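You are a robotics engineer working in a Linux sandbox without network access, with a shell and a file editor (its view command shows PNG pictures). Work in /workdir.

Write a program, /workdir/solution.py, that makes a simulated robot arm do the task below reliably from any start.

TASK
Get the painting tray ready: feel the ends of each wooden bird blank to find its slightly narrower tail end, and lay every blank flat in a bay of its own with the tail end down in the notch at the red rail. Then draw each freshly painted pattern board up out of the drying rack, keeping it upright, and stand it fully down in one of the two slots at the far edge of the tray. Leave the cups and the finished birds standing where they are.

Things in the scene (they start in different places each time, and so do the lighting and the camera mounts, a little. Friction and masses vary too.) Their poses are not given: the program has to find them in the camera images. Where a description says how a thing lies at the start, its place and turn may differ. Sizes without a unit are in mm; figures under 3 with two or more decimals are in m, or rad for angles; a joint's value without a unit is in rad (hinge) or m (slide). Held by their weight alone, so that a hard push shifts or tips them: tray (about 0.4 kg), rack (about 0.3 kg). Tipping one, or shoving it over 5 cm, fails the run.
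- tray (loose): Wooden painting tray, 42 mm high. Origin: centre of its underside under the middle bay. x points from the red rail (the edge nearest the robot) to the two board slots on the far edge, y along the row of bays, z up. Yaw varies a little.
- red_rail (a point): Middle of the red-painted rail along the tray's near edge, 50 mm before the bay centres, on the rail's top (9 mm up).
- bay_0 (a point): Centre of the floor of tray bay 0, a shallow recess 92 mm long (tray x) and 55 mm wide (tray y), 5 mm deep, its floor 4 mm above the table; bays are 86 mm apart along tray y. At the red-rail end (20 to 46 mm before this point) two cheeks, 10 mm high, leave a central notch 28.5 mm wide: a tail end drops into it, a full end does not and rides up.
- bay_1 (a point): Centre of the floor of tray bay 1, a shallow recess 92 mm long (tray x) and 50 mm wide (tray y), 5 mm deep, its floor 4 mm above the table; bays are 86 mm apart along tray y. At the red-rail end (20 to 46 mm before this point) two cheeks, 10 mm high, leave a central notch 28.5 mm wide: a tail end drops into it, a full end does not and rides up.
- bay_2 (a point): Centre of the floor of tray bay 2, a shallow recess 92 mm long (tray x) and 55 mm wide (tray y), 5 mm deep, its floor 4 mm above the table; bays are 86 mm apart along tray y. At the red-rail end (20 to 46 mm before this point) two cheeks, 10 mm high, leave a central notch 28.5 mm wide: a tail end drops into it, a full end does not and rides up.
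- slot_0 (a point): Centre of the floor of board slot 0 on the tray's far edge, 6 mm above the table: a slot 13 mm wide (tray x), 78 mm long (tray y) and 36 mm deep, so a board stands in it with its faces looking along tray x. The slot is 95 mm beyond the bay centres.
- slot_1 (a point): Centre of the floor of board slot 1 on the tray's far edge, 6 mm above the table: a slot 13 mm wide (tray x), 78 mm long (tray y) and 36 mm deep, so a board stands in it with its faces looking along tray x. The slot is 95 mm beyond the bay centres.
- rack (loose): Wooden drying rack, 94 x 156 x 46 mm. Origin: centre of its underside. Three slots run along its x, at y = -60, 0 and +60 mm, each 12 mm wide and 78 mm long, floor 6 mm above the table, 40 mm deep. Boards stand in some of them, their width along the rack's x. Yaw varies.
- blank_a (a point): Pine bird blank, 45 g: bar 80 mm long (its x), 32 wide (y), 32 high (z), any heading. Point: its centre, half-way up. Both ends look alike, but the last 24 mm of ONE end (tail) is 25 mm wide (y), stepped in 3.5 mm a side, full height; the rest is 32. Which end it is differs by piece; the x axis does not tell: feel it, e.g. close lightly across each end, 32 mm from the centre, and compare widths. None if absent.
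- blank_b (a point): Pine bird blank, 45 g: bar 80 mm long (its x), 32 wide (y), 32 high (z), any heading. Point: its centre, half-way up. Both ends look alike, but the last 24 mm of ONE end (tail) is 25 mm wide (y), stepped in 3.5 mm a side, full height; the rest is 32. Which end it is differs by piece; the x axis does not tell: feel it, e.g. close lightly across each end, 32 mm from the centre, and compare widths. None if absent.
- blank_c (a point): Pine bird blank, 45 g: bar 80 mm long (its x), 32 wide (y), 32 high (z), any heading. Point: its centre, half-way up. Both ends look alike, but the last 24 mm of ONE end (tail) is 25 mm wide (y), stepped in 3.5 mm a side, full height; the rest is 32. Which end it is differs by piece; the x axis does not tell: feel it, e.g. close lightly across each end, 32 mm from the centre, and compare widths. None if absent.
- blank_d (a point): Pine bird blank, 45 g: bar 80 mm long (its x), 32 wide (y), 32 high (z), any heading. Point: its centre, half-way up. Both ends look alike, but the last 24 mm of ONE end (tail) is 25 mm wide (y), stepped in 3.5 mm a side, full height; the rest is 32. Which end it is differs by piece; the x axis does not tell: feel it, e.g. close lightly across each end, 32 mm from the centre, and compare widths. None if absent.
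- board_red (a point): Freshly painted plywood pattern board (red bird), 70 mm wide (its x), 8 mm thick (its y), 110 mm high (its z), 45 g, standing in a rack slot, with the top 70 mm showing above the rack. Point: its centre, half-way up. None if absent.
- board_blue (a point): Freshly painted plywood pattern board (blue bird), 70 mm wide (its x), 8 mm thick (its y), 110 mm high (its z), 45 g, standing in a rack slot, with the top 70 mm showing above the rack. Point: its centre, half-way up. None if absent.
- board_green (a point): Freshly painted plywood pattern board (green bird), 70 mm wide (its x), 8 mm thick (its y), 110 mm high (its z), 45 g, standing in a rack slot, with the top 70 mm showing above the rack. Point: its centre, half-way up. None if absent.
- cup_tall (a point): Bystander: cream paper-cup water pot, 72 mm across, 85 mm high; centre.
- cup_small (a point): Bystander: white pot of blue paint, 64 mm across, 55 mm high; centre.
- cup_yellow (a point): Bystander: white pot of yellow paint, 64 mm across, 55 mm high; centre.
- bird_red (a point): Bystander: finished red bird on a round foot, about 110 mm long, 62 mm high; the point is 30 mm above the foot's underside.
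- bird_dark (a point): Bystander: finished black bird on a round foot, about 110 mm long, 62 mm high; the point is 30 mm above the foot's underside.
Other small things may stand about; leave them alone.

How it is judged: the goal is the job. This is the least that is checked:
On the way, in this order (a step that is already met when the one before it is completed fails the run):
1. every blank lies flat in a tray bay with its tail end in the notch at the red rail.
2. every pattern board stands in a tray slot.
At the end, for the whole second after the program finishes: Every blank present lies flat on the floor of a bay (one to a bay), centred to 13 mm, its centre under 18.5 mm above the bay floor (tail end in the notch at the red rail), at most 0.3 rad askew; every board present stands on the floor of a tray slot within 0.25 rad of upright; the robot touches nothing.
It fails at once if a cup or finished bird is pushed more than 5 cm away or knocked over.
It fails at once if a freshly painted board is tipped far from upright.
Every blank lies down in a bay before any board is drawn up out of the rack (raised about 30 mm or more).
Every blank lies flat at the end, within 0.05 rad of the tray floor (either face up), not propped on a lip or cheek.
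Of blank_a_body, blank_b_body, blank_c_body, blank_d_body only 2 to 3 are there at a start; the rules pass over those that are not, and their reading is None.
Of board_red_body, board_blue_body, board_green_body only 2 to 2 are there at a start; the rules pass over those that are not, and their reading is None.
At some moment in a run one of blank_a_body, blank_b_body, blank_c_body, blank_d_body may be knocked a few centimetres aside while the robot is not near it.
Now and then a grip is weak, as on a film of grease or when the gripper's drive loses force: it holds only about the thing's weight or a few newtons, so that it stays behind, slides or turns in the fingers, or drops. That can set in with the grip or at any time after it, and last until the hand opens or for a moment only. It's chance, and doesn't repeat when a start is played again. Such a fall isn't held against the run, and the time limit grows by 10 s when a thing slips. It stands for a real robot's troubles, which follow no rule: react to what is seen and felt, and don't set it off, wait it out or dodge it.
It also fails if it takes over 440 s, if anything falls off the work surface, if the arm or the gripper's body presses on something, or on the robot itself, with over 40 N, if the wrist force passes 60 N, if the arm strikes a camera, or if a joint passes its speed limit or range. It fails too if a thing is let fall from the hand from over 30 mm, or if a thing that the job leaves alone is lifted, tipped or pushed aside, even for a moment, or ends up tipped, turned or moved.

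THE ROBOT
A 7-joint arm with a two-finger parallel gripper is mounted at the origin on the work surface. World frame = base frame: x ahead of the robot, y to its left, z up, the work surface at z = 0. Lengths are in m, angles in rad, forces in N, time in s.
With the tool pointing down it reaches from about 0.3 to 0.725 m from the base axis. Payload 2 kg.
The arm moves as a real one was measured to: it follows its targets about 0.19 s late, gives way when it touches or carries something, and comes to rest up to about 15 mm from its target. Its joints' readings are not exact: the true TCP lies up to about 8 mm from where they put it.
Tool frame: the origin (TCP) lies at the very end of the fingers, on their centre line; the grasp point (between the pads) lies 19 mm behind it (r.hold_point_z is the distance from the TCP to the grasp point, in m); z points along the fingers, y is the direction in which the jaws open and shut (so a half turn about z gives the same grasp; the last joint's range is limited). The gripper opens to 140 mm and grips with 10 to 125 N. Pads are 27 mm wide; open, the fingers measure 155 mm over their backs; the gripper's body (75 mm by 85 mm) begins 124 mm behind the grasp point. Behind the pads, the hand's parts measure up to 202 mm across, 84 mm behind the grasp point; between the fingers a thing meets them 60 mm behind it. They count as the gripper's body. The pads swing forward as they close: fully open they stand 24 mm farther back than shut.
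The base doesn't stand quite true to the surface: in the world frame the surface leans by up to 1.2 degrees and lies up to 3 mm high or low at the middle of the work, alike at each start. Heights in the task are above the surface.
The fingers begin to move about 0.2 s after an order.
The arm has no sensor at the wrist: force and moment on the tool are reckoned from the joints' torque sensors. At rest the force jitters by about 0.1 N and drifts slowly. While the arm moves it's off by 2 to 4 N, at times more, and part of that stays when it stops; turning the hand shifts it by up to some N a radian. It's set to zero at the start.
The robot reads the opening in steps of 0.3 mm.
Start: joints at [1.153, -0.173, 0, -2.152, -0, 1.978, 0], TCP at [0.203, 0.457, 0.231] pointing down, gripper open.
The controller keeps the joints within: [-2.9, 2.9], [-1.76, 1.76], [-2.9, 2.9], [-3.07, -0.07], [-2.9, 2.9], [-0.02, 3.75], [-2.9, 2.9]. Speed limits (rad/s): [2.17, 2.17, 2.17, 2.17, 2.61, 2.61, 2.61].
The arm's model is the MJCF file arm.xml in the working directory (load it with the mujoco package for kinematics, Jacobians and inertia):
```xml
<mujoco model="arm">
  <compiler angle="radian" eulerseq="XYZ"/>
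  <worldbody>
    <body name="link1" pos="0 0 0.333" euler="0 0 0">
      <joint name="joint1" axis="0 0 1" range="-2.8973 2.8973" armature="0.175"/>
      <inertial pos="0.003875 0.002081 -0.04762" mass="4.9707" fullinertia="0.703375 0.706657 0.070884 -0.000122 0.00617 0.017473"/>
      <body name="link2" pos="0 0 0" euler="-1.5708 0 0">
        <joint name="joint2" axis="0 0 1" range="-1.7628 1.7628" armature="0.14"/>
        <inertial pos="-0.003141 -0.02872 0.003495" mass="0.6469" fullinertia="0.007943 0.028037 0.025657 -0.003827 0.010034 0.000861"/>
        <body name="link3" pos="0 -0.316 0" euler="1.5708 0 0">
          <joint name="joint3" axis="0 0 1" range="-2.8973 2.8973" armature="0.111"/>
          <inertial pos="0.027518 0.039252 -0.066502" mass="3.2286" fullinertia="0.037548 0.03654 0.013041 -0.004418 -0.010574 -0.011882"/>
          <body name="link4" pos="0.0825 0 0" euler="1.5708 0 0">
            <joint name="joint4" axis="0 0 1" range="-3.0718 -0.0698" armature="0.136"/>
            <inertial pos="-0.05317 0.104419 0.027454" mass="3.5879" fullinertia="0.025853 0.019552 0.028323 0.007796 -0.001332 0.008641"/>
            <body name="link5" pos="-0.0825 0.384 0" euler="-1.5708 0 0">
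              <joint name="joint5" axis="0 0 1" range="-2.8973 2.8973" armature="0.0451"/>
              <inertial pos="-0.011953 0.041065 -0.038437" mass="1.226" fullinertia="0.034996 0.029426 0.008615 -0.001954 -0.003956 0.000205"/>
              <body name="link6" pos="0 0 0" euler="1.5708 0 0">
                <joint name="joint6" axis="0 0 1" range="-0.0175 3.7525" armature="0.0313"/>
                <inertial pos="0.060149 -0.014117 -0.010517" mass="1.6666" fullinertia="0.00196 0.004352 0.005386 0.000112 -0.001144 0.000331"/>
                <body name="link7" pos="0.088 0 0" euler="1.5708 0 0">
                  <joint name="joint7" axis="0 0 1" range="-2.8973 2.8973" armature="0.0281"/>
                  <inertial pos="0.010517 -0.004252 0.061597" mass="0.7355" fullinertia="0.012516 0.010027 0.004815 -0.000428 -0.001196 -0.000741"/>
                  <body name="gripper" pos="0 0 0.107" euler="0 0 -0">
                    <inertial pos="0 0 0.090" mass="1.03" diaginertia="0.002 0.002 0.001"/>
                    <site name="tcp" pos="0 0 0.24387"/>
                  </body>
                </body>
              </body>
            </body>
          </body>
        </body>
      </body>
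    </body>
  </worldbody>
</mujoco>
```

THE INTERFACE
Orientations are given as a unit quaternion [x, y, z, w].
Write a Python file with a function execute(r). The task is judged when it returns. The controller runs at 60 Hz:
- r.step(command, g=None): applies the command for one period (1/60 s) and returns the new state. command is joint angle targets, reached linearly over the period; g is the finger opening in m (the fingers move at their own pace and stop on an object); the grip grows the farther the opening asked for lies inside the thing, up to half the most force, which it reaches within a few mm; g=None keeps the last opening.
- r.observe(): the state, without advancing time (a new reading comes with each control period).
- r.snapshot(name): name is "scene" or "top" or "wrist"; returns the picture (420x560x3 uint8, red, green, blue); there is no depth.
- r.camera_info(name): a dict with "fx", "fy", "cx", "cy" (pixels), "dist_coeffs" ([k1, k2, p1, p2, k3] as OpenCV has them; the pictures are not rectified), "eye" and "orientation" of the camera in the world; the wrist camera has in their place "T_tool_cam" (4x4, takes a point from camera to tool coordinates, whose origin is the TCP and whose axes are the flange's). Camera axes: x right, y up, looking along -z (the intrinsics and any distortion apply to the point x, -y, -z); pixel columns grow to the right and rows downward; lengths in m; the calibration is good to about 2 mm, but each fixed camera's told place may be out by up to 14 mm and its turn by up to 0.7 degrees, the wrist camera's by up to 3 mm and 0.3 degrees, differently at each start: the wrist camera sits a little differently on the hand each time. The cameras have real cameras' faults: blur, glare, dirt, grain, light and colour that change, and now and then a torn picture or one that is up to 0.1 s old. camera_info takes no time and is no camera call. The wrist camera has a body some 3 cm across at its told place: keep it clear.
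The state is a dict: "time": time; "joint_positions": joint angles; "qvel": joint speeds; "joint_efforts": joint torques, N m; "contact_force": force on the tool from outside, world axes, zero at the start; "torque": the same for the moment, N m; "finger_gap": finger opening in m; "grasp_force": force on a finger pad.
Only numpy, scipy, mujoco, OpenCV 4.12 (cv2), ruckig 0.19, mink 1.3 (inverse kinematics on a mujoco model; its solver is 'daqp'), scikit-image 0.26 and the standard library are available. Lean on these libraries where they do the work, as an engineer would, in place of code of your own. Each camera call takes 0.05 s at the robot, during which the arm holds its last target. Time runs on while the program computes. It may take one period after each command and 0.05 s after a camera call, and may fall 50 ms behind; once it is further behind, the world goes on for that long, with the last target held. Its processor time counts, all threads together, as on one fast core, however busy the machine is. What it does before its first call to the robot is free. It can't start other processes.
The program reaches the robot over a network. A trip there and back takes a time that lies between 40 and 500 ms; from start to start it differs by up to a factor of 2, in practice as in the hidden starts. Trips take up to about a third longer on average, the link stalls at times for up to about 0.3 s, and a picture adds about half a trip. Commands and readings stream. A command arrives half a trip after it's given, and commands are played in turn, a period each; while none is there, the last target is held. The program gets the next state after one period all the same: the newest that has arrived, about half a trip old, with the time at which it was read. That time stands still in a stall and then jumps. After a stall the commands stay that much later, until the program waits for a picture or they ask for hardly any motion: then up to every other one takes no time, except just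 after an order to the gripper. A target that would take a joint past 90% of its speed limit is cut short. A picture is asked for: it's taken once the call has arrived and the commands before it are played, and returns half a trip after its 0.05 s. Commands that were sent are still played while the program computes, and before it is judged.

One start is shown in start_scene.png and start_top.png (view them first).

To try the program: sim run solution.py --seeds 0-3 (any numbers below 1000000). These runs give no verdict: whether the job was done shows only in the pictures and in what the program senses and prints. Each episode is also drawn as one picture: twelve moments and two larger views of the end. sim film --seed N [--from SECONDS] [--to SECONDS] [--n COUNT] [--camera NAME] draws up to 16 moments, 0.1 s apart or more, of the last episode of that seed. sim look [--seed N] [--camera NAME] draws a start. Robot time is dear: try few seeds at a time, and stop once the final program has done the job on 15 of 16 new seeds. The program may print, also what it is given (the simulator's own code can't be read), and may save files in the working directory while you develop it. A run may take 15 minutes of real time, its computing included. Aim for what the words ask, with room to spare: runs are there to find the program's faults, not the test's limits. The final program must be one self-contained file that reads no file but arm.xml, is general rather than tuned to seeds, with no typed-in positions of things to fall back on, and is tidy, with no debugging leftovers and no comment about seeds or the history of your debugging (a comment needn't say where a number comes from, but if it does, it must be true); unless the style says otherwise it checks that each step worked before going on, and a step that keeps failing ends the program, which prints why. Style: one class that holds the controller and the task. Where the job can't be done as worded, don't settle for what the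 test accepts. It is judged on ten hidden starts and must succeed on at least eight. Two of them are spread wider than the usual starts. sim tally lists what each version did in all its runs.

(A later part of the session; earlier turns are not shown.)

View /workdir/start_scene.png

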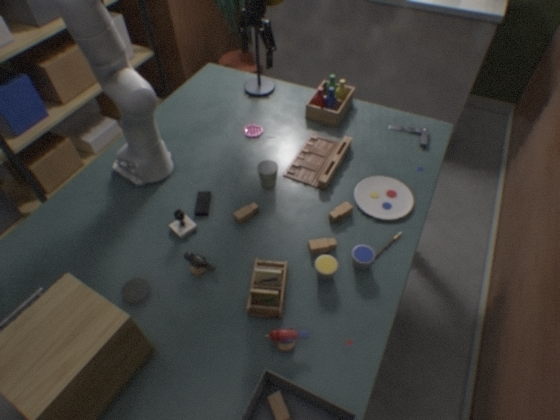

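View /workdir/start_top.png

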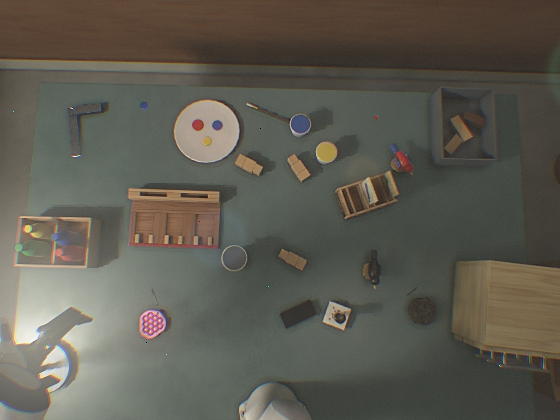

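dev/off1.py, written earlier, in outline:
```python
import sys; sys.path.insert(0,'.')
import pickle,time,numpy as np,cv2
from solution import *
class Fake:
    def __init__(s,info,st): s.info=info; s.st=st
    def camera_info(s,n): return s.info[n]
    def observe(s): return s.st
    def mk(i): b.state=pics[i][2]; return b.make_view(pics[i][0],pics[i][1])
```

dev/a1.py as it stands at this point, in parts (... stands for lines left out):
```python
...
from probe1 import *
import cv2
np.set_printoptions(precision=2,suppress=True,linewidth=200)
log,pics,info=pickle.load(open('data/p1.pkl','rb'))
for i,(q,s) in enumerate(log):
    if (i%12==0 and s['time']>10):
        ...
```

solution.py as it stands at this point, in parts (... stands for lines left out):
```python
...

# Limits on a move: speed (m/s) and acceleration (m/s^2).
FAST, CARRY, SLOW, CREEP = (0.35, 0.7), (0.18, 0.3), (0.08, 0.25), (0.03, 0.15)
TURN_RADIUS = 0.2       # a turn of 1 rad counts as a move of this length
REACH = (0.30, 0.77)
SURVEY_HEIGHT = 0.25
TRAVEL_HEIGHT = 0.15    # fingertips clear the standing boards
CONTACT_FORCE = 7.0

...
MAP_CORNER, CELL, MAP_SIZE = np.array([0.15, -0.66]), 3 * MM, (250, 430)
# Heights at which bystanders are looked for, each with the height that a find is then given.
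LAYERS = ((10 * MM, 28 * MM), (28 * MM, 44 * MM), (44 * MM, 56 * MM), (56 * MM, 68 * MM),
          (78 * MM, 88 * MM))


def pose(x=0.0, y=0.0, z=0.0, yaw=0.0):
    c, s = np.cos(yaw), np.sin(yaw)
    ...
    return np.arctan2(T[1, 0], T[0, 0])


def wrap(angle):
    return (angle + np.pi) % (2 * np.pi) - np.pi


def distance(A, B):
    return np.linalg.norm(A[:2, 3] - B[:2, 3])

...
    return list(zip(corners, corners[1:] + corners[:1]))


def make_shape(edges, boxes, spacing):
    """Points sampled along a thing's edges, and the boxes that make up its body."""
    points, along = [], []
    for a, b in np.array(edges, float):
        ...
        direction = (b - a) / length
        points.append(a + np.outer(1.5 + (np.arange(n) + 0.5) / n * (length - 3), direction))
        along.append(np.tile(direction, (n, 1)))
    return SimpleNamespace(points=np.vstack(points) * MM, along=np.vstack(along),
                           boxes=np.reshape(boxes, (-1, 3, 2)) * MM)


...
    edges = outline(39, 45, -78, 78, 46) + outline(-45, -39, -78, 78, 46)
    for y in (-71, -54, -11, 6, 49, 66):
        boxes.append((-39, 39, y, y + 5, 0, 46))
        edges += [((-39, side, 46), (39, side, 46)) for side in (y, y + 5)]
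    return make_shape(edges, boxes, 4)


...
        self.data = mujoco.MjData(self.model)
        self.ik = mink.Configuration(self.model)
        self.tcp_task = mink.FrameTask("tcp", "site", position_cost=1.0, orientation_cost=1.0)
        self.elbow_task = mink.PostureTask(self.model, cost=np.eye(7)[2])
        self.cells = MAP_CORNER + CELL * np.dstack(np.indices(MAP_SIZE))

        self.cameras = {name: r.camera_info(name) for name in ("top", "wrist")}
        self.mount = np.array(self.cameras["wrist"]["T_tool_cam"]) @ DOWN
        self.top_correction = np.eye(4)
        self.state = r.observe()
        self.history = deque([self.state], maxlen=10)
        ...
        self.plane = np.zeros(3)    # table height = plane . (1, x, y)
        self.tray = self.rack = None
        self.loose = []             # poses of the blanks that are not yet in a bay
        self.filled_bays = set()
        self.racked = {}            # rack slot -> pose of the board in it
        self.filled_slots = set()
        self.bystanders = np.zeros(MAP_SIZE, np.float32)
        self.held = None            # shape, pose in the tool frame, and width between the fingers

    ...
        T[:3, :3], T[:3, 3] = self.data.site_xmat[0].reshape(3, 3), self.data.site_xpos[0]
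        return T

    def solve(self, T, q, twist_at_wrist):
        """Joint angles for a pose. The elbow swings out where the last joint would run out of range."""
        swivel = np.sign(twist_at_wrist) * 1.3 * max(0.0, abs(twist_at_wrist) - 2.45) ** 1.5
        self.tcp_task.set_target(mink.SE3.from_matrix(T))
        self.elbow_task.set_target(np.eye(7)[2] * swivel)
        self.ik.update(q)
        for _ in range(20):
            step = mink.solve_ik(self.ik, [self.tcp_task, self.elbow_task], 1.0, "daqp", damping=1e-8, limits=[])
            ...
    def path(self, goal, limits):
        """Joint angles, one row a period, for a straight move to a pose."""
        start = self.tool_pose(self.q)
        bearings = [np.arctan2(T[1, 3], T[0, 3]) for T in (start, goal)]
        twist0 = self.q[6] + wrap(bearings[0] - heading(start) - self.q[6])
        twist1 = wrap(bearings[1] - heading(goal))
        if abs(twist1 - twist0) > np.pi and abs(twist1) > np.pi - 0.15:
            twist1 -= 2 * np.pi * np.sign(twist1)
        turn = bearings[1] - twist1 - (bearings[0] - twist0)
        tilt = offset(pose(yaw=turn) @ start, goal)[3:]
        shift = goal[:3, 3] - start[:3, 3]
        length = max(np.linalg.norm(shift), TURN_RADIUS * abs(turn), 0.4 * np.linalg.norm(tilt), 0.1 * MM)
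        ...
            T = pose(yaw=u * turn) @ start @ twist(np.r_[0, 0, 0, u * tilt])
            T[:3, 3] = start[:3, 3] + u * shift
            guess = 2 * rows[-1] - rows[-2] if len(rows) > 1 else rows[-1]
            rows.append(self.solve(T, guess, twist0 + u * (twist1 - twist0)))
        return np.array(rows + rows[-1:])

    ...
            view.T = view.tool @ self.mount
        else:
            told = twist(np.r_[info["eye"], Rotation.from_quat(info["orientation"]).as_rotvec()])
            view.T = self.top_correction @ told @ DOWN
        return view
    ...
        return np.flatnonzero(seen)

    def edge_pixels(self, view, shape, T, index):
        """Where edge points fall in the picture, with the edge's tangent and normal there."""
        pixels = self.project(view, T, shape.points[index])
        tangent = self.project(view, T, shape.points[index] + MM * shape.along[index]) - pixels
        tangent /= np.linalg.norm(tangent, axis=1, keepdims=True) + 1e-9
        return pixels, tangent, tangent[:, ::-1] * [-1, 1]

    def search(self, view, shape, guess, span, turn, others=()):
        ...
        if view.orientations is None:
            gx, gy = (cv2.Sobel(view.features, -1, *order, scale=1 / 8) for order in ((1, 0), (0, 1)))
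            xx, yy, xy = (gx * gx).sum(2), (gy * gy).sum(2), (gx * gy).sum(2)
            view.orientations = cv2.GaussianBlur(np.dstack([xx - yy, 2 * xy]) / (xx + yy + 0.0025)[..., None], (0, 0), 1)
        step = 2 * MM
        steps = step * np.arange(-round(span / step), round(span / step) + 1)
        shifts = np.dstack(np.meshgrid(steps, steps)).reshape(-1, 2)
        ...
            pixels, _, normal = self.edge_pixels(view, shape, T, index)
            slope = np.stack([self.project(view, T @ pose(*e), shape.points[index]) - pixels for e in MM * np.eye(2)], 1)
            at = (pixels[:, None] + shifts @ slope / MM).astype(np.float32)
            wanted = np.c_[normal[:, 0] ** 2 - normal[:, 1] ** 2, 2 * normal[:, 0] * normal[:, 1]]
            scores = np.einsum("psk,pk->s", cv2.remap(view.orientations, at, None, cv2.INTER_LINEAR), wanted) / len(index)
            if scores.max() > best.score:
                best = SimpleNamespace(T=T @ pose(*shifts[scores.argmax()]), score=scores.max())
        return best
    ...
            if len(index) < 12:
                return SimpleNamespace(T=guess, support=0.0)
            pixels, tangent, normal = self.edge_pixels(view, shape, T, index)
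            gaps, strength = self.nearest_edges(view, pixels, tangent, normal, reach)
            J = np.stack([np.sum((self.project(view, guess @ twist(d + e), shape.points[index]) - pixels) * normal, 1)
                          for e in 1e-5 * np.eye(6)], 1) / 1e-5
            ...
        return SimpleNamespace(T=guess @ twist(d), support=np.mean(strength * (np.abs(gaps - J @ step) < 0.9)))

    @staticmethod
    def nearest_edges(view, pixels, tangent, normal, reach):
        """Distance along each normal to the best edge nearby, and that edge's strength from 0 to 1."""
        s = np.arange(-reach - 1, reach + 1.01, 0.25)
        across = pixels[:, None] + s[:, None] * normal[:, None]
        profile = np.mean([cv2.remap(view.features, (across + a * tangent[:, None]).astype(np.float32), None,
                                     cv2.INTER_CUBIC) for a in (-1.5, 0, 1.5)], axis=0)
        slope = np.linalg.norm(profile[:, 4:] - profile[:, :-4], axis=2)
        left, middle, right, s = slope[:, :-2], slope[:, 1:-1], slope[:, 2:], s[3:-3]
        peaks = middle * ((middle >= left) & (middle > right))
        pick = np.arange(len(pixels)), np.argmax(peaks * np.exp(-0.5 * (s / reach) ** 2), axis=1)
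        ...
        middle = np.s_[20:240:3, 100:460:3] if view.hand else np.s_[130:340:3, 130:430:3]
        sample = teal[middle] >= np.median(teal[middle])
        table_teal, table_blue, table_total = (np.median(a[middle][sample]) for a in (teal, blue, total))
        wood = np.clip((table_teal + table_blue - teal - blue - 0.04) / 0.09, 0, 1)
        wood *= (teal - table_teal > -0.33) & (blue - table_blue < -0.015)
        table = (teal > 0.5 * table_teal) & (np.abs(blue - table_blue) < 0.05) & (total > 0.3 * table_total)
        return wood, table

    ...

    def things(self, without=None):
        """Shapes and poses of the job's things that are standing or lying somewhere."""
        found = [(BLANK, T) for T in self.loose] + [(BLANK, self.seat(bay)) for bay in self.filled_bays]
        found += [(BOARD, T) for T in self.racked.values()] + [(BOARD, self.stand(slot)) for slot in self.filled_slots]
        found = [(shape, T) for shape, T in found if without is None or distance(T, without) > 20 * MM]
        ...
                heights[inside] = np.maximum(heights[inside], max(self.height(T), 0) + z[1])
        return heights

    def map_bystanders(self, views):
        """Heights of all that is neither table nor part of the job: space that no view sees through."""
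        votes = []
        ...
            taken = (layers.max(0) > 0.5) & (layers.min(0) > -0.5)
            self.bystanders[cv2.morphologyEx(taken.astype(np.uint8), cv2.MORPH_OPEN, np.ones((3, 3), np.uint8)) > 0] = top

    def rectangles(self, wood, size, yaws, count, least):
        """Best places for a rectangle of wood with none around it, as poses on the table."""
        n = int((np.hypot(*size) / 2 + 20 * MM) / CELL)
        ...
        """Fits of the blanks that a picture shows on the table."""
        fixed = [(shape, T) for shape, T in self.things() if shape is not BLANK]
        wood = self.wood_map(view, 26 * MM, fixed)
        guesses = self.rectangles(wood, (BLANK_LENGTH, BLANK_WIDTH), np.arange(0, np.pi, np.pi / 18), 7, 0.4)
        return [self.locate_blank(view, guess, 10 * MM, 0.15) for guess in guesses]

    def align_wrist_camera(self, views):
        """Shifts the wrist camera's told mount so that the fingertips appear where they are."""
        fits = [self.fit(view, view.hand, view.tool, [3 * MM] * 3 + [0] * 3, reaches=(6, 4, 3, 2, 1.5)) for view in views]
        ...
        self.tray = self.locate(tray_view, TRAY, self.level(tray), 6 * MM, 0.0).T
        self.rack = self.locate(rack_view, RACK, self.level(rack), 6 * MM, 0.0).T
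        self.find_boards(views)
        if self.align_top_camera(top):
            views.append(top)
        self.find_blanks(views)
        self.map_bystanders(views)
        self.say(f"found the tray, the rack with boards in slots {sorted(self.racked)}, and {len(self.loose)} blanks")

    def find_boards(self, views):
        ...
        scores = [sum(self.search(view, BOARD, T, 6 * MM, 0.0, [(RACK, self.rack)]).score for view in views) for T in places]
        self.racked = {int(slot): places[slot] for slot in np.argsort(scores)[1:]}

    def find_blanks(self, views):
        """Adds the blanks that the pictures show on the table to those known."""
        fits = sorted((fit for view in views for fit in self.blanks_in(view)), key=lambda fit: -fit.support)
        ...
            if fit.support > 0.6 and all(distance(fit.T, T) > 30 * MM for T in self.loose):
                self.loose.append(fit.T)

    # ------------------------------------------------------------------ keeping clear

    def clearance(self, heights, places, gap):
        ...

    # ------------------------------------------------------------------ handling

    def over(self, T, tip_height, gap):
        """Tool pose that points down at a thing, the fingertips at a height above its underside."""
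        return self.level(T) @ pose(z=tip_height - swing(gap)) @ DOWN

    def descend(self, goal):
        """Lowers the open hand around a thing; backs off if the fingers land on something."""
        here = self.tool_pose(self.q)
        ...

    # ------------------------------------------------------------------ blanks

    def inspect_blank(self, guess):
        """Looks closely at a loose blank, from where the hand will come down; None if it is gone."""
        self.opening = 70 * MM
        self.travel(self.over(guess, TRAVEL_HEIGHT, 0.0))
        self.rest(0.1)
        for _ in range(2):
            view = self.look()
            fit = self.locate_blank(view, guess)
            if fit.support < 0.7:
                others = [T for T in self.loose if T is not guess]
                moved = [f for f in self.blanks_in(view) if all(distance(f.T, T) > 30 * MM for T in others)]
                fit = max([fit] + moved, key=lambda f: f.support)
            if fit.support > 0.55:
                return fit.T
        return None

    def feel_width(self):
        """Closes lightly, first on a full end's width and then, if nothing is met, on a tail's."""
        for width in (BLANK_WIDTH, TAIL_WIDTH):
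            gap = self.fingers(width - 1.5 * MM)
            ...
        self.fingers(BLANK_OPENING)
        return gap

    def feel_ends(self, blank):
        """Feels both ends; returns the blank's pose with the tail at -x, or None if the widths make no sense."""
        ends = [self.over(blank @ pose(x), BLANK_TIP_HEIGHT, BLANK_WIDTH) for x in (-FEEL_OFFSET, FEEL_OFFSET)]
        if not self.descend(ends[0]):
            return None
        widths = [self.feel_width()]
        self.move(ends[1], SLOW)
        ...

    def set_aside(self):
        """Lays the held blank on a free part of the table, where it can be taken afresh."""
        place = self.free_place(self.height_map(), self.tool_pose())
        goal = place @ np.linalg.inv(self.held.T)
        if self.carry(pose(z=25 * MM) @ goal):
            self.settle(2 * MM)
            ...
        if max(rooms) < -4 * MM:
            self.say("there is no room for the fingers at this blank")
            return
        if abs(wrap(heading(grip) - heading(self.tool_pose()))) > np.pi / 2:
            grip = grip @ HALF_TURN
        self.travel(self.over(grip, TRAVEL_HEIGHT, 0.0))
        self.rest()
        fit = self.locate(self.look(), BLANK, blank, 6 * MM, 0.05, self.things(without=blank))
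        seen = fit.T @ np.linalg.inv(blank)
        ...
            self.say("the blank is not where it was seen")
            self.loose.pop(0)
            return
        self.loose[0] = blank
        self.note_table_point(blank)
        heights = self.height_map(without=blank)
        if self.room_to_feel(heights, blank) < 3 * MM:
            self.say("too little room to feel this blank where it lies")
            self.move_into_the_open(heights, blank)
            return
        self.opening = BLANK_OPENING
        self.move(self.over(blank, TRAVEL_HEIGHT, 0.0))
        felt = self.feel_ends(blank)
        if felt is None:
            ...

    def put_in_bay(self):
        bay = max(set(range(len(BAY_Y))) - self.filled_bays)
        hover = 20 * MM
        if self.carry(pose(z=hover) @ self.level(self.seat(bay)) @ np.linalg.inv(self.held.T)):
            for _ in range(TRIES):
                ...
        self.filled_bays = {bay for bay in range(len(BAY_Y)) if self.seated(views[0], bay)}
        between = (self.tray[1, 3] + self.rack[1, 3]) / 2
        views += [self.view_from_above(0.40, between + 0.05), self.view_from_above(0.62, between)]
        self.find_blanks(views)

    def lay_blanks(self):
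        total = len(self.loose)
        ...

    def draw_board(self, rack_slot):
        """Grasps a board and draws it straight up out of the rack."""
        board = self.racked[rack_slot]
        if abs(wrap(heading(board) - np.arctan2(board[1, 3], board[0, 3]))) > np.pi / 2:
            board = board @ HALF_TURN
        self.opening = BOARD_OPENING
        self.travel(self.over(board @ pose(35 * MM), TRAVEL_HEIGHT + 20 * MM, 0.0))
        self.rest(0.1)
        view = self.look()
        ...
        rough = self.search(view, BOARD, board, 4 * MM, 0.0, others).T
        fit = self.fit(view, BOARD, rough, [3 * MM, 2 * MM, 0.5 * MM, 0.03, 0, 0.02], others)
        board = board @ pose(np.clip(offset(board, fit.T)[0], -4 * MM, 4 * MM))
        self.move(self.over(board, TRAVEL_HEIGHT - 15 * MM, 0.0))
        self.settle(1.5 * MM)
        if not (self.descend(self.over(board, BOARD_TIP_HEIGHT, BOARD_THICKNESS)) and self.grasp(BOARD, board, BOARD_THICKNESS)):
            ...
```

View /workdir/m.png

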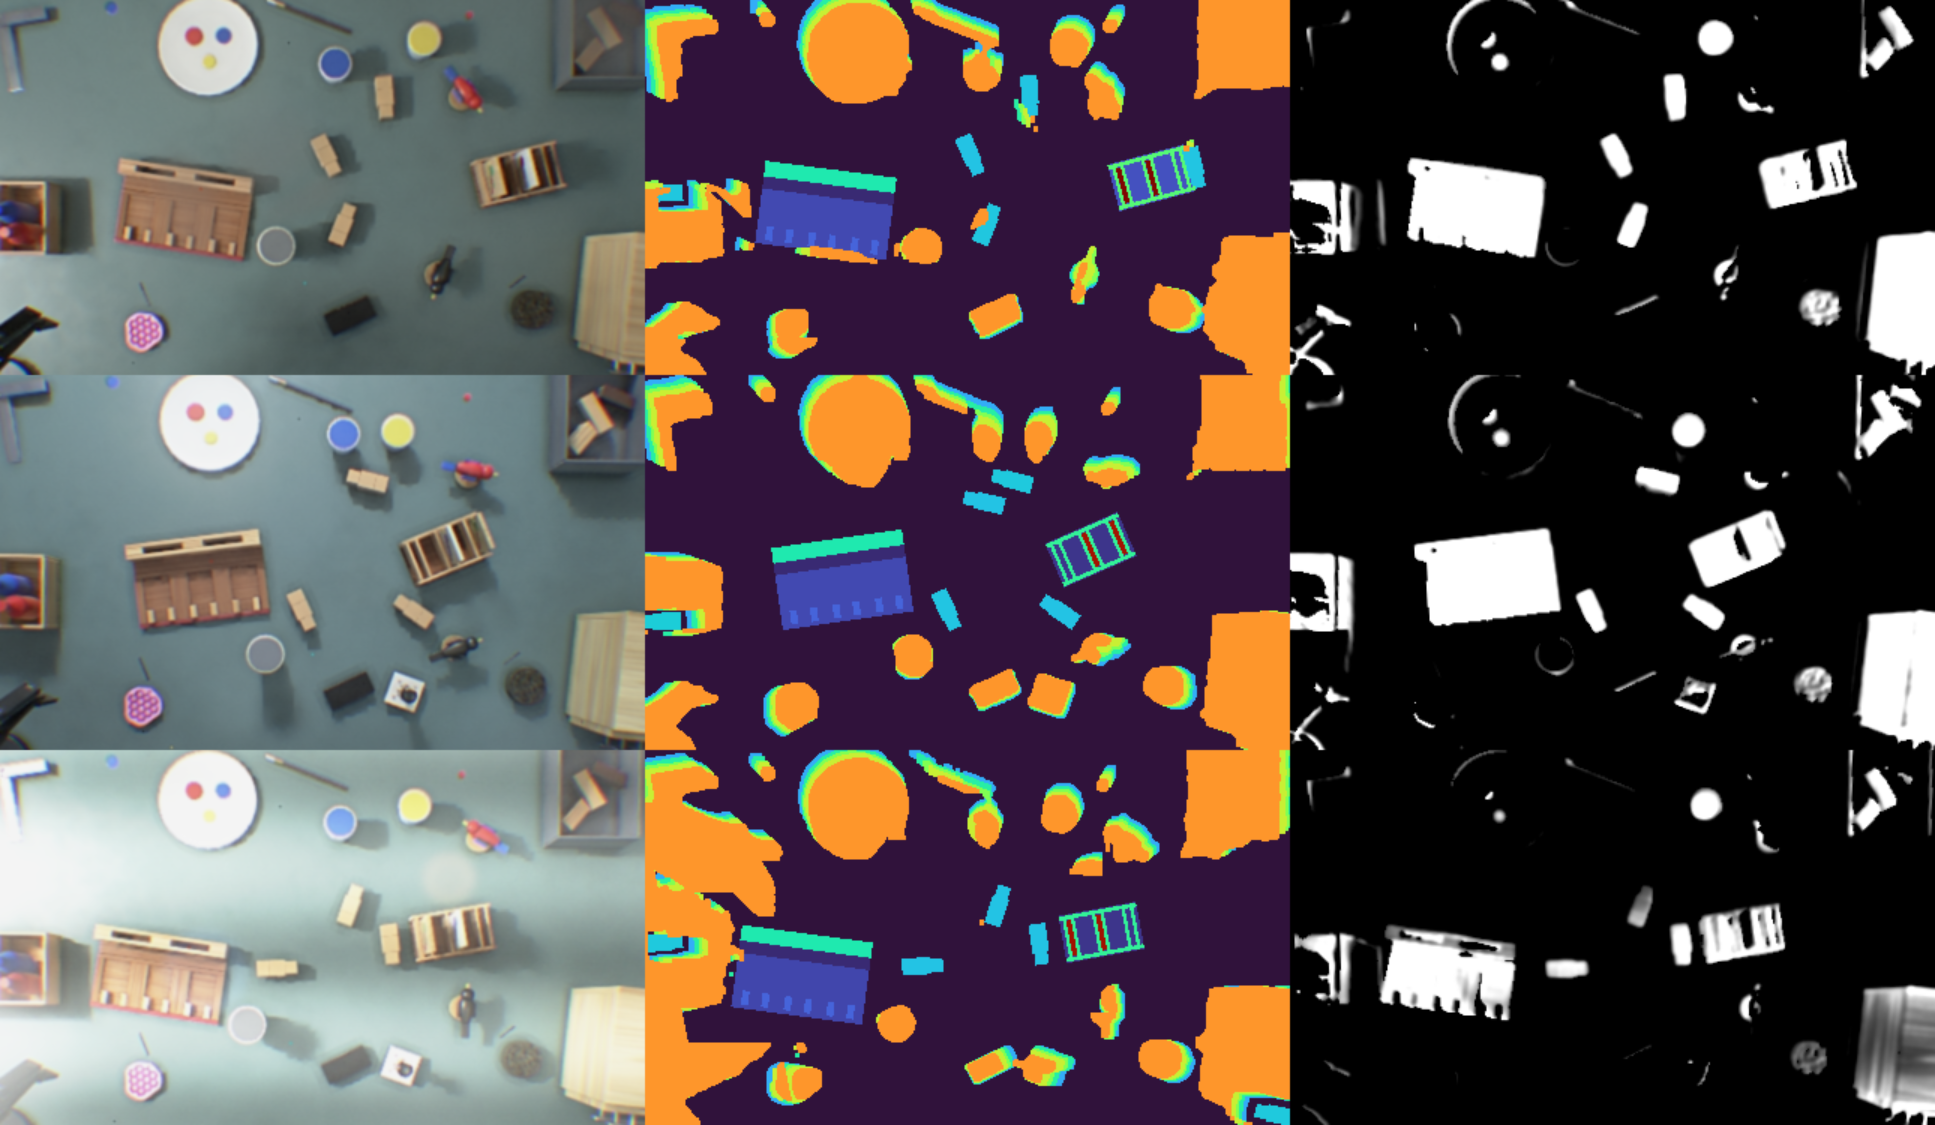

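```bash
cd /workdir; cat >> dev/off1.py <<'E'
def draw(b,v,things,k=3,others=()):
    o=cv2.resize(np.clip(v.rgb[...,::-1],0,255).astype('u1'),None,fx=k,fy=k,interpolation=cv2.INTER_CUBIC)
    for sh,T in things:
        idx=b.visible(v,sh,T,[t for t in list(things)+list(others) if t[1] is not T])
        if len(idx)==0: continue
        px,t,n=b.edge_pixels(v,sh,T,idx); g,w=b.nearest_edges(v,px,t,n,1.5)
        for u,r,ww in zip(px,g,w): cv2.circle(o,tuple(((u+.5)*k-.5).round().astype(int)),1,(0,200,0) if abs(r)<.9 and ww>.5 else (255,0,255),-1)
    return o
E
cat > dev/off2.py <<'E'
import sys; sys.path.insert(0,'dev')
from off1 import *
log,pics,info=pickle.load(open(f'data/p1.pkl','rb')); b=TrayRobot(Fake(info,log[0][1]))
def mk(i): b.state=pics[i][2]; return b.make_view(pics[i][0],pics[i][1])
O=[]
for i in(15,16):
    v=mk(i)
    for z in(-15,-10,-5,0,5,10):
        s=b.search(v,RACK,pose(.545,-.385,z*MM,.26),.02,.1); f=b.fit(v,RACK,s.T,[5 * MM, 5 * MM, 4 * MM, 0.004, 0.004, 0.05]); print(i,z,s.score,show(f.T),f.support)
    O.append(draw(b,v,[(RACK,f.T)],4)[500:1200,450:1400])
cv2.imwrite('m.png',np.hstack(O))
E
python dev/off2.py
```

View /workdir/m.png

```text
15 -15 0.46087880104261947 [ 544.77 -389.16  -20.17   14.78    0.02   -0.05] 0.5232019
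15 -10 0.4689444276782318 [ 544.3  -388.22  -17.41   14.77    0.03   -0.02] 0.53416544
15 -5 0.47907860999993357 [ 546.11 -400.96    3.59   14.65   -0.04   -0.  ] 0.54041725
15 0 0.47917075915169 [ 545.96 -400.63    4.14   14.64   -0.03    0.01] 0.52985895
15 5 0.4892479155369974 [ 545.84 -400.55    4.86   14.66   -0.      0.03] 0.54363936
15 10 0.4897524637094465 [ 544.46 -396.46    7.24   14.69    0.02   -0.08] 0.6368941
16 -15 0.42910990880729105 [ 544.78 -390.68  -21.28   14.74    0.05   -0.05] 0.55609065
16 -10 0.421763298686317 [ 543.22 -393.05    1.71   14.72   -0.04    0.03] 0.6151792
16 -5 0.441422957667099 [ 543.19 -393.04    1.89   14.72   -0.03    0.04] 0.62312883
16 0 0.46613505155434715 [ 543.16 -392.9     1.85   14.7    -0.04    0.04] 0.60808086
16 5 0.4958653618552288 [ 543.13 -393.      2.29   14.72   -0.02    0.06] 0.6391405
16 10 0.48326393143063157 [ 542.59 -393.47    6.61   14.8     0.07   -0.05] 0.5948685
```

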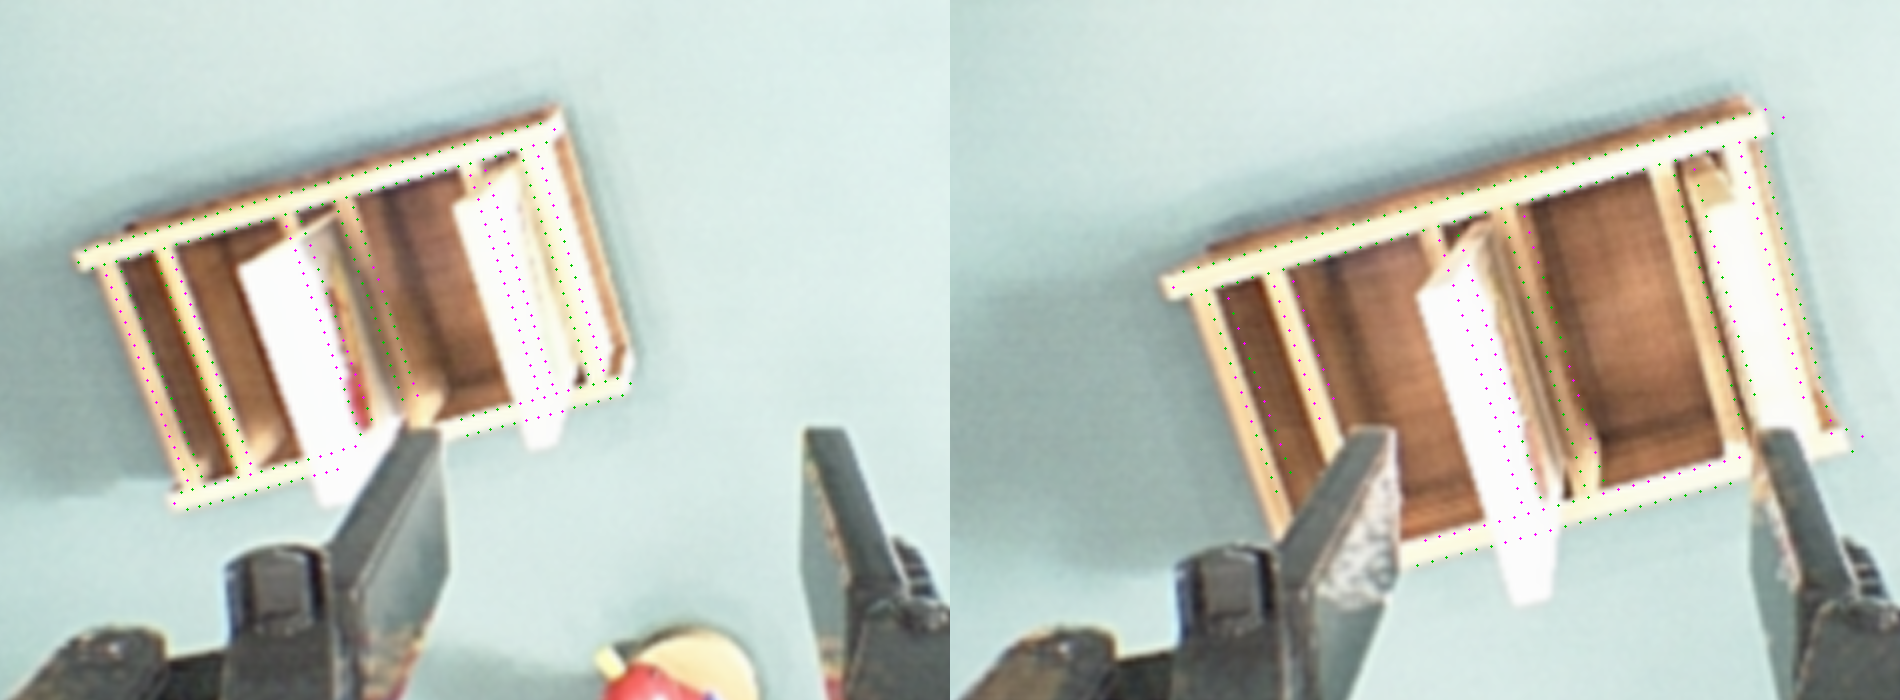

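```bash
cd /workdir; cat > dev/ed.py <<'E'
def edit(*pairs,fn='/workdir/solution.py'):
    s=open(fn).read()
    for a,b in pairs:
        if isinstance(a,tuple):
            assert s.count(a[0])==1,(s.count(a[0]),a[0]); i=s.index(a[0]); j=s.index(a[1],i+1); s=s[:i]+b+s[j:]
        else:
            assert s.count(a)==1,(s.count(a),a); s=s.replace(a,b)
    open(fn,'w').write(s)
E
cat > /tmp/e.py <<'E'
import sys; sys.path.insert(0,'/workdir/dev')
from ed import edit
edit(
('''def make_shape(edges, boxes, spacing):
    """Points sampled along a thing's edges, and the boxes that make up its body."""''','''def make_shape(edges, boxes, spacing, pale=False):
    """Points sampled along a thing's edges, and the boxes that make up its body.

    The edges of a pale shape run anticlockwise round faces that are brighter than what lies beside them.
    """'''),
('along=np.vstack(along),\n','along=np.vstack(along), pale=pale,\n'),
('''        edges += [((-39, side, 46), (39, side, 46)) for side in (y, y + 5)]
    return make_shape(edges, boxes, 4)''','''        edges += outline(-39, 39, y, y + 5, 46)[::2]
    return make_shape(edges, boxes, 4, pale=True)'''),
('TURN_RADIUS = 0.2       #','TURN_RADIUS = 0.25      #'),
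('REACH = (0.30, 0.77)\n','REACH = (0.30, 0.77)\nWRIST_RANGE = 2.72      # of the last joint, leaving a margin for small corrections\n'),
('''        self.elbow_task = mink.PostureTask(self.model, cost=np.eye(7)[2])
''','''        self.elbow_task = mink.PostureTask(self.model, cost=np.eye(7)[2])
        self.elbow_task.set_target(np.zeros(7))
'''),
(('    def solve(self','        self.ik.update(q)'),'''    def solve(self, T, q):
        """Joint angles near q for a pose, with the elbow kept upright."""
        self.tcp_task.set_target(mink.SE3.from_matrix(T))
'''),
(('        bearings = [','        tilt = offset'),'''        turn = bearing(goal) - wrist_angle(goal) - bearing(start) + wrist_angle(start)
'''),
('self.solve(T, guess, twist0 + u * (twist1 - twist0))','self.solve(T, guess)'),
(('def wrap(angle)','def distance'),'''def bearing(T):
    return np.arctan2(T[1, 3], T[0, 3])


def wrap(angle):
    return (angle + np.pi) % (2 * np.pi) - np.pi


def wrist_angle(T):
    """The last joint's angle when the hand points down at a pose with that pose's heading."""
    return wrap(bearing(T) - heading(T))


'''),
('''            view.orientations = cv2.GaussianBlur(np.dstack([xx - yy, 2 * xy]) / (xx + yy + 0.0025)[..., None], (0, 0), 1)
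''','''            rise = np.dstack([gx @ RED, gy @ RED])
            unsigned = np.dstack([xx - yy, 2 * xy]) / (xx + yy + 0.0025)[..., None]
            signed = rise / np.sqrt(np.sum(rise ** 2, axis=2, keepdims=True) + 0.0025)
            view.orientations = [cv2.GaussianBlur(field, (0, 0), 1) for field in (unsigned, signed)]
'''),
('''            wanted = np.c_[normal[:, 0] ** 2 - normal[:, 1] ** 2, 2 * normal[:, 0] * normal[:, 1]]
            scores = np.einsum("psk,pk->s", cv2.remap(view.orientations, at, None, cv2.INTER_LINEAR), wanted) / len(index)
''','''            nx, ny = normal.T
            wanted = normal if shape.pale else np.c_[nx ** 2 - ny ** 2, 2 * nx * ny]
            found = cv2.remap(view.orientations[shape.pale], at, None, cv2.INTER_LINEAR)
            scores = np.einsum("psk,pk->s", found, wanted) / len(index)
'''),
('tangent[:, ::-1] * [-1, 1]','tangent[:, ::-1] * [1, -1]'),
("with the edge's tangent and normal there","with the edge's tangent and left-hand normal there"),
('self.nearest_edges(view, pixels, tangent, normal, reach)','self.nearest_edges(view, pixels, tangent, normal, reach, shape.pale)'),
('def nearest_edges(view, pixels, tangent, normal, reach):','def nearest_edges(view, pixels, tangent, normal, reach, rising=False):'),
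('''        slope = np.linalg.norm(profile[:, 4:] - profile[:, :-4], axis=2)
''','''        change = profile[:, 4:] - profile[:, :-4]
        slope = change @ RED if rising else np.linalg.norm(change, axis=2)
'''),
('''(78 * MM, 88 * MM))
''','''(78 * MM, 88 * MM))
RED = np.array([1, 2 / 9, 2 / 9], np.float32)   # gives the red channel back from a view's features
'''),
('''        wood = np.clip((table_teal + table_blue - teal - blue - 0.04) / 0.09, 0, 1)
        wood *= (teal - table_teal > -0.33) & (blue - table_blue < -0.015)
''','''        saturation = np.clip((785 - cv2.GaussianBlur(np.maximum(total, table_total), (0, 0), 6)) / 350, 0.3, 1)
        wood = np.clip((table_teal + table_blue - teal - blue) / (0.09 * saturation) - 0.6, 0, 1)
        wood *= (teal - table_teal > -0.33) & (blue - table_blue < -0.012)
'''),
(('    def map_bystanders','    def rectangles'),'''    def sight_lines(self, view, blanks):
        """Per layer of the map: 1 where a picture shows a bystander, -1 where it shows the table, else 0."""
        things = [(shape, T) for shape, T in self.things() if shape is not BLANK] + [(BLANK, T) for T in blanks]
        wood, table = self.colours(view)
        known = self.silhouette(view, things + ([(view.hand, view.tool)] if view.hand else []), 3)
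        known |= self.silhouette(view, things, 9) & (cv2.dilate(wood, np.ones((5, 5))) > 0.5)
        other = cv2.morphologyEx((~table & ~known).astype(np.uint8), cv2.MORPH_OPEN, np.ones((3, 3)))
        other = cv2.morphologyEx(other, cv2.MORPH_CLOSE, cv2.getStructuringElement(cv2.MORPH_ELLIPSE, (11, 11)))
        vote = np.where(known, 0, np.where(cv2.dilate(other, np.ones((3, 3))), 1, -1))
        return np.array([self.rectify(view, vote, level) for level, _ in LAYERS])

    def map_bystanders(self, extra=()):
        """Heights of all that is neither table nor part of the job: space that no picture sees through."""
        votes = np.array([*self.sightings, *extra])
        taken = (votes.max(0) > 0.5) & (votes.min(0) > -0.5)
        for shape, T in self.things():
            for x, y, _ in shape.boxes[:2]:
                taken[:, self.footprint(T, x, y, 4 * MM)] = False
        self.bystanders[:] = 0
        for layer, (_, top) in zip(taken, LAYERS):
            self.bystanders[cv2.morphologyEx(layer.astype(np.uint8), cv2.MORPH_OPEN, np.ones((3, 3))) > 0] = top

'''),
('''        self.bystanders = np.zeros(''','''        self.sightings = []         # what the survey's pictures show of bystanders
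        self.bystanders = np.zeros('''),
(('        guesses = self.rectangles(wood, (BLANK','    def align_wrist'),'''        guesses = self.rectangles(wood, (BLANK_LENGTH, BLANK_WIDTH), np.arange(0, np.pi, np.pi / 18), 7, 0.35)
        fits = [self.locate_blank(view, guess, 10 * MM, 0.15) for guess in guesses]
        return [fit for fit in fits if fit.support > 0.7 and self.whole_in(view, fit.T)]

    def whole_in(self, view, blank):
        """Whether most of a blank is in sight, so that its fit can be trusted."""
        unhidden = len(self.visible(view, BLANK, blank, self.things(without=blank)))
        return unhidden > 0.4 * len(BLANK.points)

'''),
(('        if self.align_top_camera(top):','        self.say(f"found the'),'''        found = [self.blanks_in(view) for view in views]
        self.add_blanks(sum(found, []))
        if self.align_top_camera(top):
            views.append(top)
            found.append(self.blanks_in(top))
            self.follow_up(found[-1])
        self.sightings = [self.sight_lines(view, self.loose + [fit.T for fit in fits]) for view, fits in zip(views, found)]
        self.map_bystanders()
'''),
(('    def find_blanks','    # ------------------------------------------------------------------ keeping'),'''    def add_blanks(self, fits):
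        for fit in sorted(fits, key=lambda fit: -fit.support):
            if all(distance(fit.T, T) > 30 * MM for T in self.loose):
                self.loose.append(fit.T)

    def follow_up(self, hints):
        """Looks with the wrist camera wherever the top camera shows a blank that is not yet known."""
        for hint in hints:
            if hint.support > 0.75 and all(distance(hint.T, T) > 30 * MM for T in self.loose):
                self.add_blanks(self.blanks_in(self.view_from_above(*hint.T[:2, 3])))

'''),
('''        self.find_blanks(views)

    def lay_blanks''','''        self.add_blanks([fit for view in views for fit in self.blanks_in(view)])

    def lay_blanks'''),
(('    def over(self','    def descend'),'''    def over(self, T, tip_height, gap=0.0):
        """Tool pose that points down at a thing, the fingertips at a height above its underside."""
        return self.level(T) @ pose(z=tip_height - swing(gap)) @ DOWN

    @staticmethod
    def facing(T):
        """The pose itself or, where the wrist cannot turn that far, the same half turned."""
        return T if abs(wrist_angle(T)) < WRIST_RANGE else T @ HALF_TURN

'''),
(('    def inspect_blank','    def feel_width'),'''    def inspect_blank(self, guess):
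        """Looks closely at a loose blank, from where the hand will come down; None if it is gone."""
        self.opening = 80 * MM
        for _ in range(3):
            self.travel(self.over(self.facing(guess), TRAVEL_HEIGHT))
            self.rest(0.1)
            view = self.look()
            fit = self.locate_blank(view, guess)
            if fit.support > 0.65:
                self.loose[0] = fit.T
                self.note_table_point(fit.T)
                self.map_bystanders([self.sight_lines(view, self.loose)])
                return fit.T
            moved = [f.T for f in self.blanks_in(view) if all(distance(f.T, T) > 30 * MM for T in self.loose[1:])]
            guess = self.loose[0] = min(moved, key=lambda T: distance(T, guess), default=guess)
        return None

'''),
(('    def feel_ends','        if not self.descend(ends'),'''    def feel_ends(self, blank):
        """Feels both ends; returns the blank's pose with the tail at -x, or None if the widths make no sense."""
        ends = [self.over(blank @ pose(x), BLANK_TIP_HEIGHT, BLANK_WIDTH) for x in (-FEEL_OFFSET, FEEL_OFFSET)]
        self.move(self.over(blank @ pose(-FEEL_OFFSET), TRAVEL_HEIGHT))
'''),
(('        place = self.free_place(','        goal = place @'),'''        here = self.tool_pose()
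        spot = self.free_place(self.height_map(), here)
        places = [spot @ pose(yaw=heading(here @ self.held.T) + turn) for turn in sorted(np.arange(-3, 3.1, 0.5), key=abs)]
        place = next(T for T in places
                     if max(abs(wrist_angle(T)), abs(wrist_angle(T @ np.linalg.inv(self.held.T)))) < WRIST_RANGE - 0.4)
'''),
('''        if abs(wrap(heading(grip) - heading(self.tool_pose()))) > np.pi / 2:
            grip = grip @ HALF_TURN
        self.travel(self.over(grip, TRAVEL_HEIGHT, 0.0))
''','''        grip = min(grip, grip @ HALF_TURN, key=lambda T: abs(wrist_angle(T)))
        self.travel(self.over(grip, TRAVEL_HEIGHT))
'''),
('''        self.loose[0] = blank
        self.note_table_point(blank)
''',''),
(('        self.move(self.over(blank, TRAVEL_HEIGHT, 0.0))','        hover = 20'),'''        grip = self.facing(blank)
        felt = self.feel_ends(grip)
        if felt is None:
            return
        self.move(self.over(grip, BLANK_TIP_HEIGHT, BLANK_WIDTH), SLOW)
        self.settle(1.0 * MM)
        fit = self.locate(self.look(), BLANK, felt, 4 * MM, 0.03, self.things(without=felt))
        if fit.support > 0.45 and distance(fit.T, felt) < 3 * MM and self.grasp(BLANK, fit.T, BLANK_WIDTH):
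            self.loose.pop(0)
            self.put_in_bay()

    def put_in_bay(self):
        """Lays the held blank in the farthest empty bay that the wrist can turn it for."""
        bays = [bay for bay in range(len(BAY_Y)) if bay not in self.filled_bays
                and abs(wrist_angle(self.seat(bay) @ np.linalg.inv(self.held.T))) < WRIST_RANGE + 0.08]
        if not bays:
            self.say("the wrist cannot turn this blank far enough; setting it aside")
            self.set_aside()
            return
        bay = bays[-1]
'''),
('''        board = self.racked[rack_slot]
        if abs(wrap(heading(board) - np.arctan2(board[1, 3], board[0, 3]))) > np.pi / 2:
            board = board @ HALF_TURN
''','''        board = min(self.racked[rack_slot], self.racked[rack_slot] @ HALF_TURN, key=lambda T: abs(wrist_angle(T)))
'''),
('TRAVEL_HEIGHT + 20 * MM, 0.0)','TRAVEL_HEIGHT + 20 * MM)'),('TRAVEL_HEIGHT - 15 * MM, 0.0)','TRAVEL_HEIGHT - 15 * MM)'),
)
E
python /tmp/e.py
sed -i '/b.q=b.solve/,/except RuntimeError/d; s/seq=iter(\(.*\))$/seq=iter(\1+[idx[1]]*5)/; s/b.nearest_edges(v,px,t,n,1.5)/b.nearest_edges(v,px,t,n,1.5,sh.pale)/' dev/off1.py; python dev/off1.py
cat > dev/rec.py <<'E'
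import pickle, sys, os, numpy as np, time, traceback
exec(open('solution.py').read())
np.set_printoptions(precision=1,suppress=True,linewidth=200)
class Rec(TrayRobot):
    def __init__(s,r):
        s.pics=[]; s.log=[]; s.ev=[]; s.fits=[]; super().__init__(r)
    def tick(s,*a):
        super().tick(*a); t=s.state; s.log.append(np.r_[t['time'],s.q,t['joint_positions'],t['contact_force'],t['finger_gap'],t['grasp_force'],s.opening])
    def make_view(s,name,pic):
        v=super().make_view(name,pic); v.n=len(s.pics)
        s.pics.append(dict(name=name,pic=pic,state=s.state,who=[f.name for f in traceback.extract_stack()[-5:-2]],
            ctx=pickle.dumps({k:getattr(s,k) for k in('mount','top_correction','plane','tray','rack','loose','filled_bays','racked','filled_slots','heights')}),
            held=None if s.held is None else ('BLANK' if s.held.shape is BLANK else 'BOARD',s.held.T,s.held.width)))
        return v
    def fit(s,view,shape,guess,*a,**k):
        f=super().fit(view,shape,guess,*a,**k); nm=[n for n in('TRAY','RACK','BLANK','BOARD') if globals()[n] is shape]
        s.fits.append((view.n,nm[0] if nm else 'hand',guess,f.T,f.support,[x.name for x in traceback.extract_stack()[-4:-1]])); return f
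    def lower_load(s,goal):
        x=super().lower_load(goal); s.ev.append((s.state['time'],'lower',offset(goal,s.tool_pose())*1000)); return x
    def say(s,t): super().say(t); s.ev.append((s.state['time'],t))
def execute(r):
    b=Rec(r)
    try: b.run()
    finally:
        fn='data/run_%d.pkl'%(time.time()*100%1e9); print(fn)
        pickle.dump(dict(pics=b.pics,log=np.array(b.log),ev=b.ev,fits=b.fits,info=b.cameras,by=b.bystanders),open(fn,'wb'))
E
```

View /workdir/m.png

```text
  want 0.4523576360654824 0.26846090978519893
  want 0.4 -0.010764304480635437
  want 0.62 -0.06076430448063544
  want 0.540794805129114 -0.3913211648002247
  want 0.46052921244758316 0.5815836242623277
  want 0.22394432599084793 -0.5961026789081508
  want 0.540794805129114 -0.3913211648002247
  want 0.46052921244758316 0.5815836242623277
  want 0.22394432599084793 -0.5961026789081508
Traceback (most recent call last):
  File "/workdir/dev/off1.py", line 19, in <module>
    t=time.time(); b.survey(); print(time.time()-t,b.plane*1000,show(b.tray),show(b.rack),show(b.top_correction),[show(T) for T in b.loose])
                   ~~~~~~~~^^
  File "/workdir/solution.py", line 692, in survey
    rack_view, rack = self.find_fixture("rack", RACK, [found.T for found in racks[:3]])
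                      ~~~~~~~~~~~~~~~~~^^^^^^^^^^^^^^^^^^^^^^^^^^^^^^^^^^^^^^^^^^^^^^^^
  File "/workdir/solution.py", line 680, in find_fixture
    raise RuntimeError(f"the {name} was not found")
RuntimeError: the rack was not found
```

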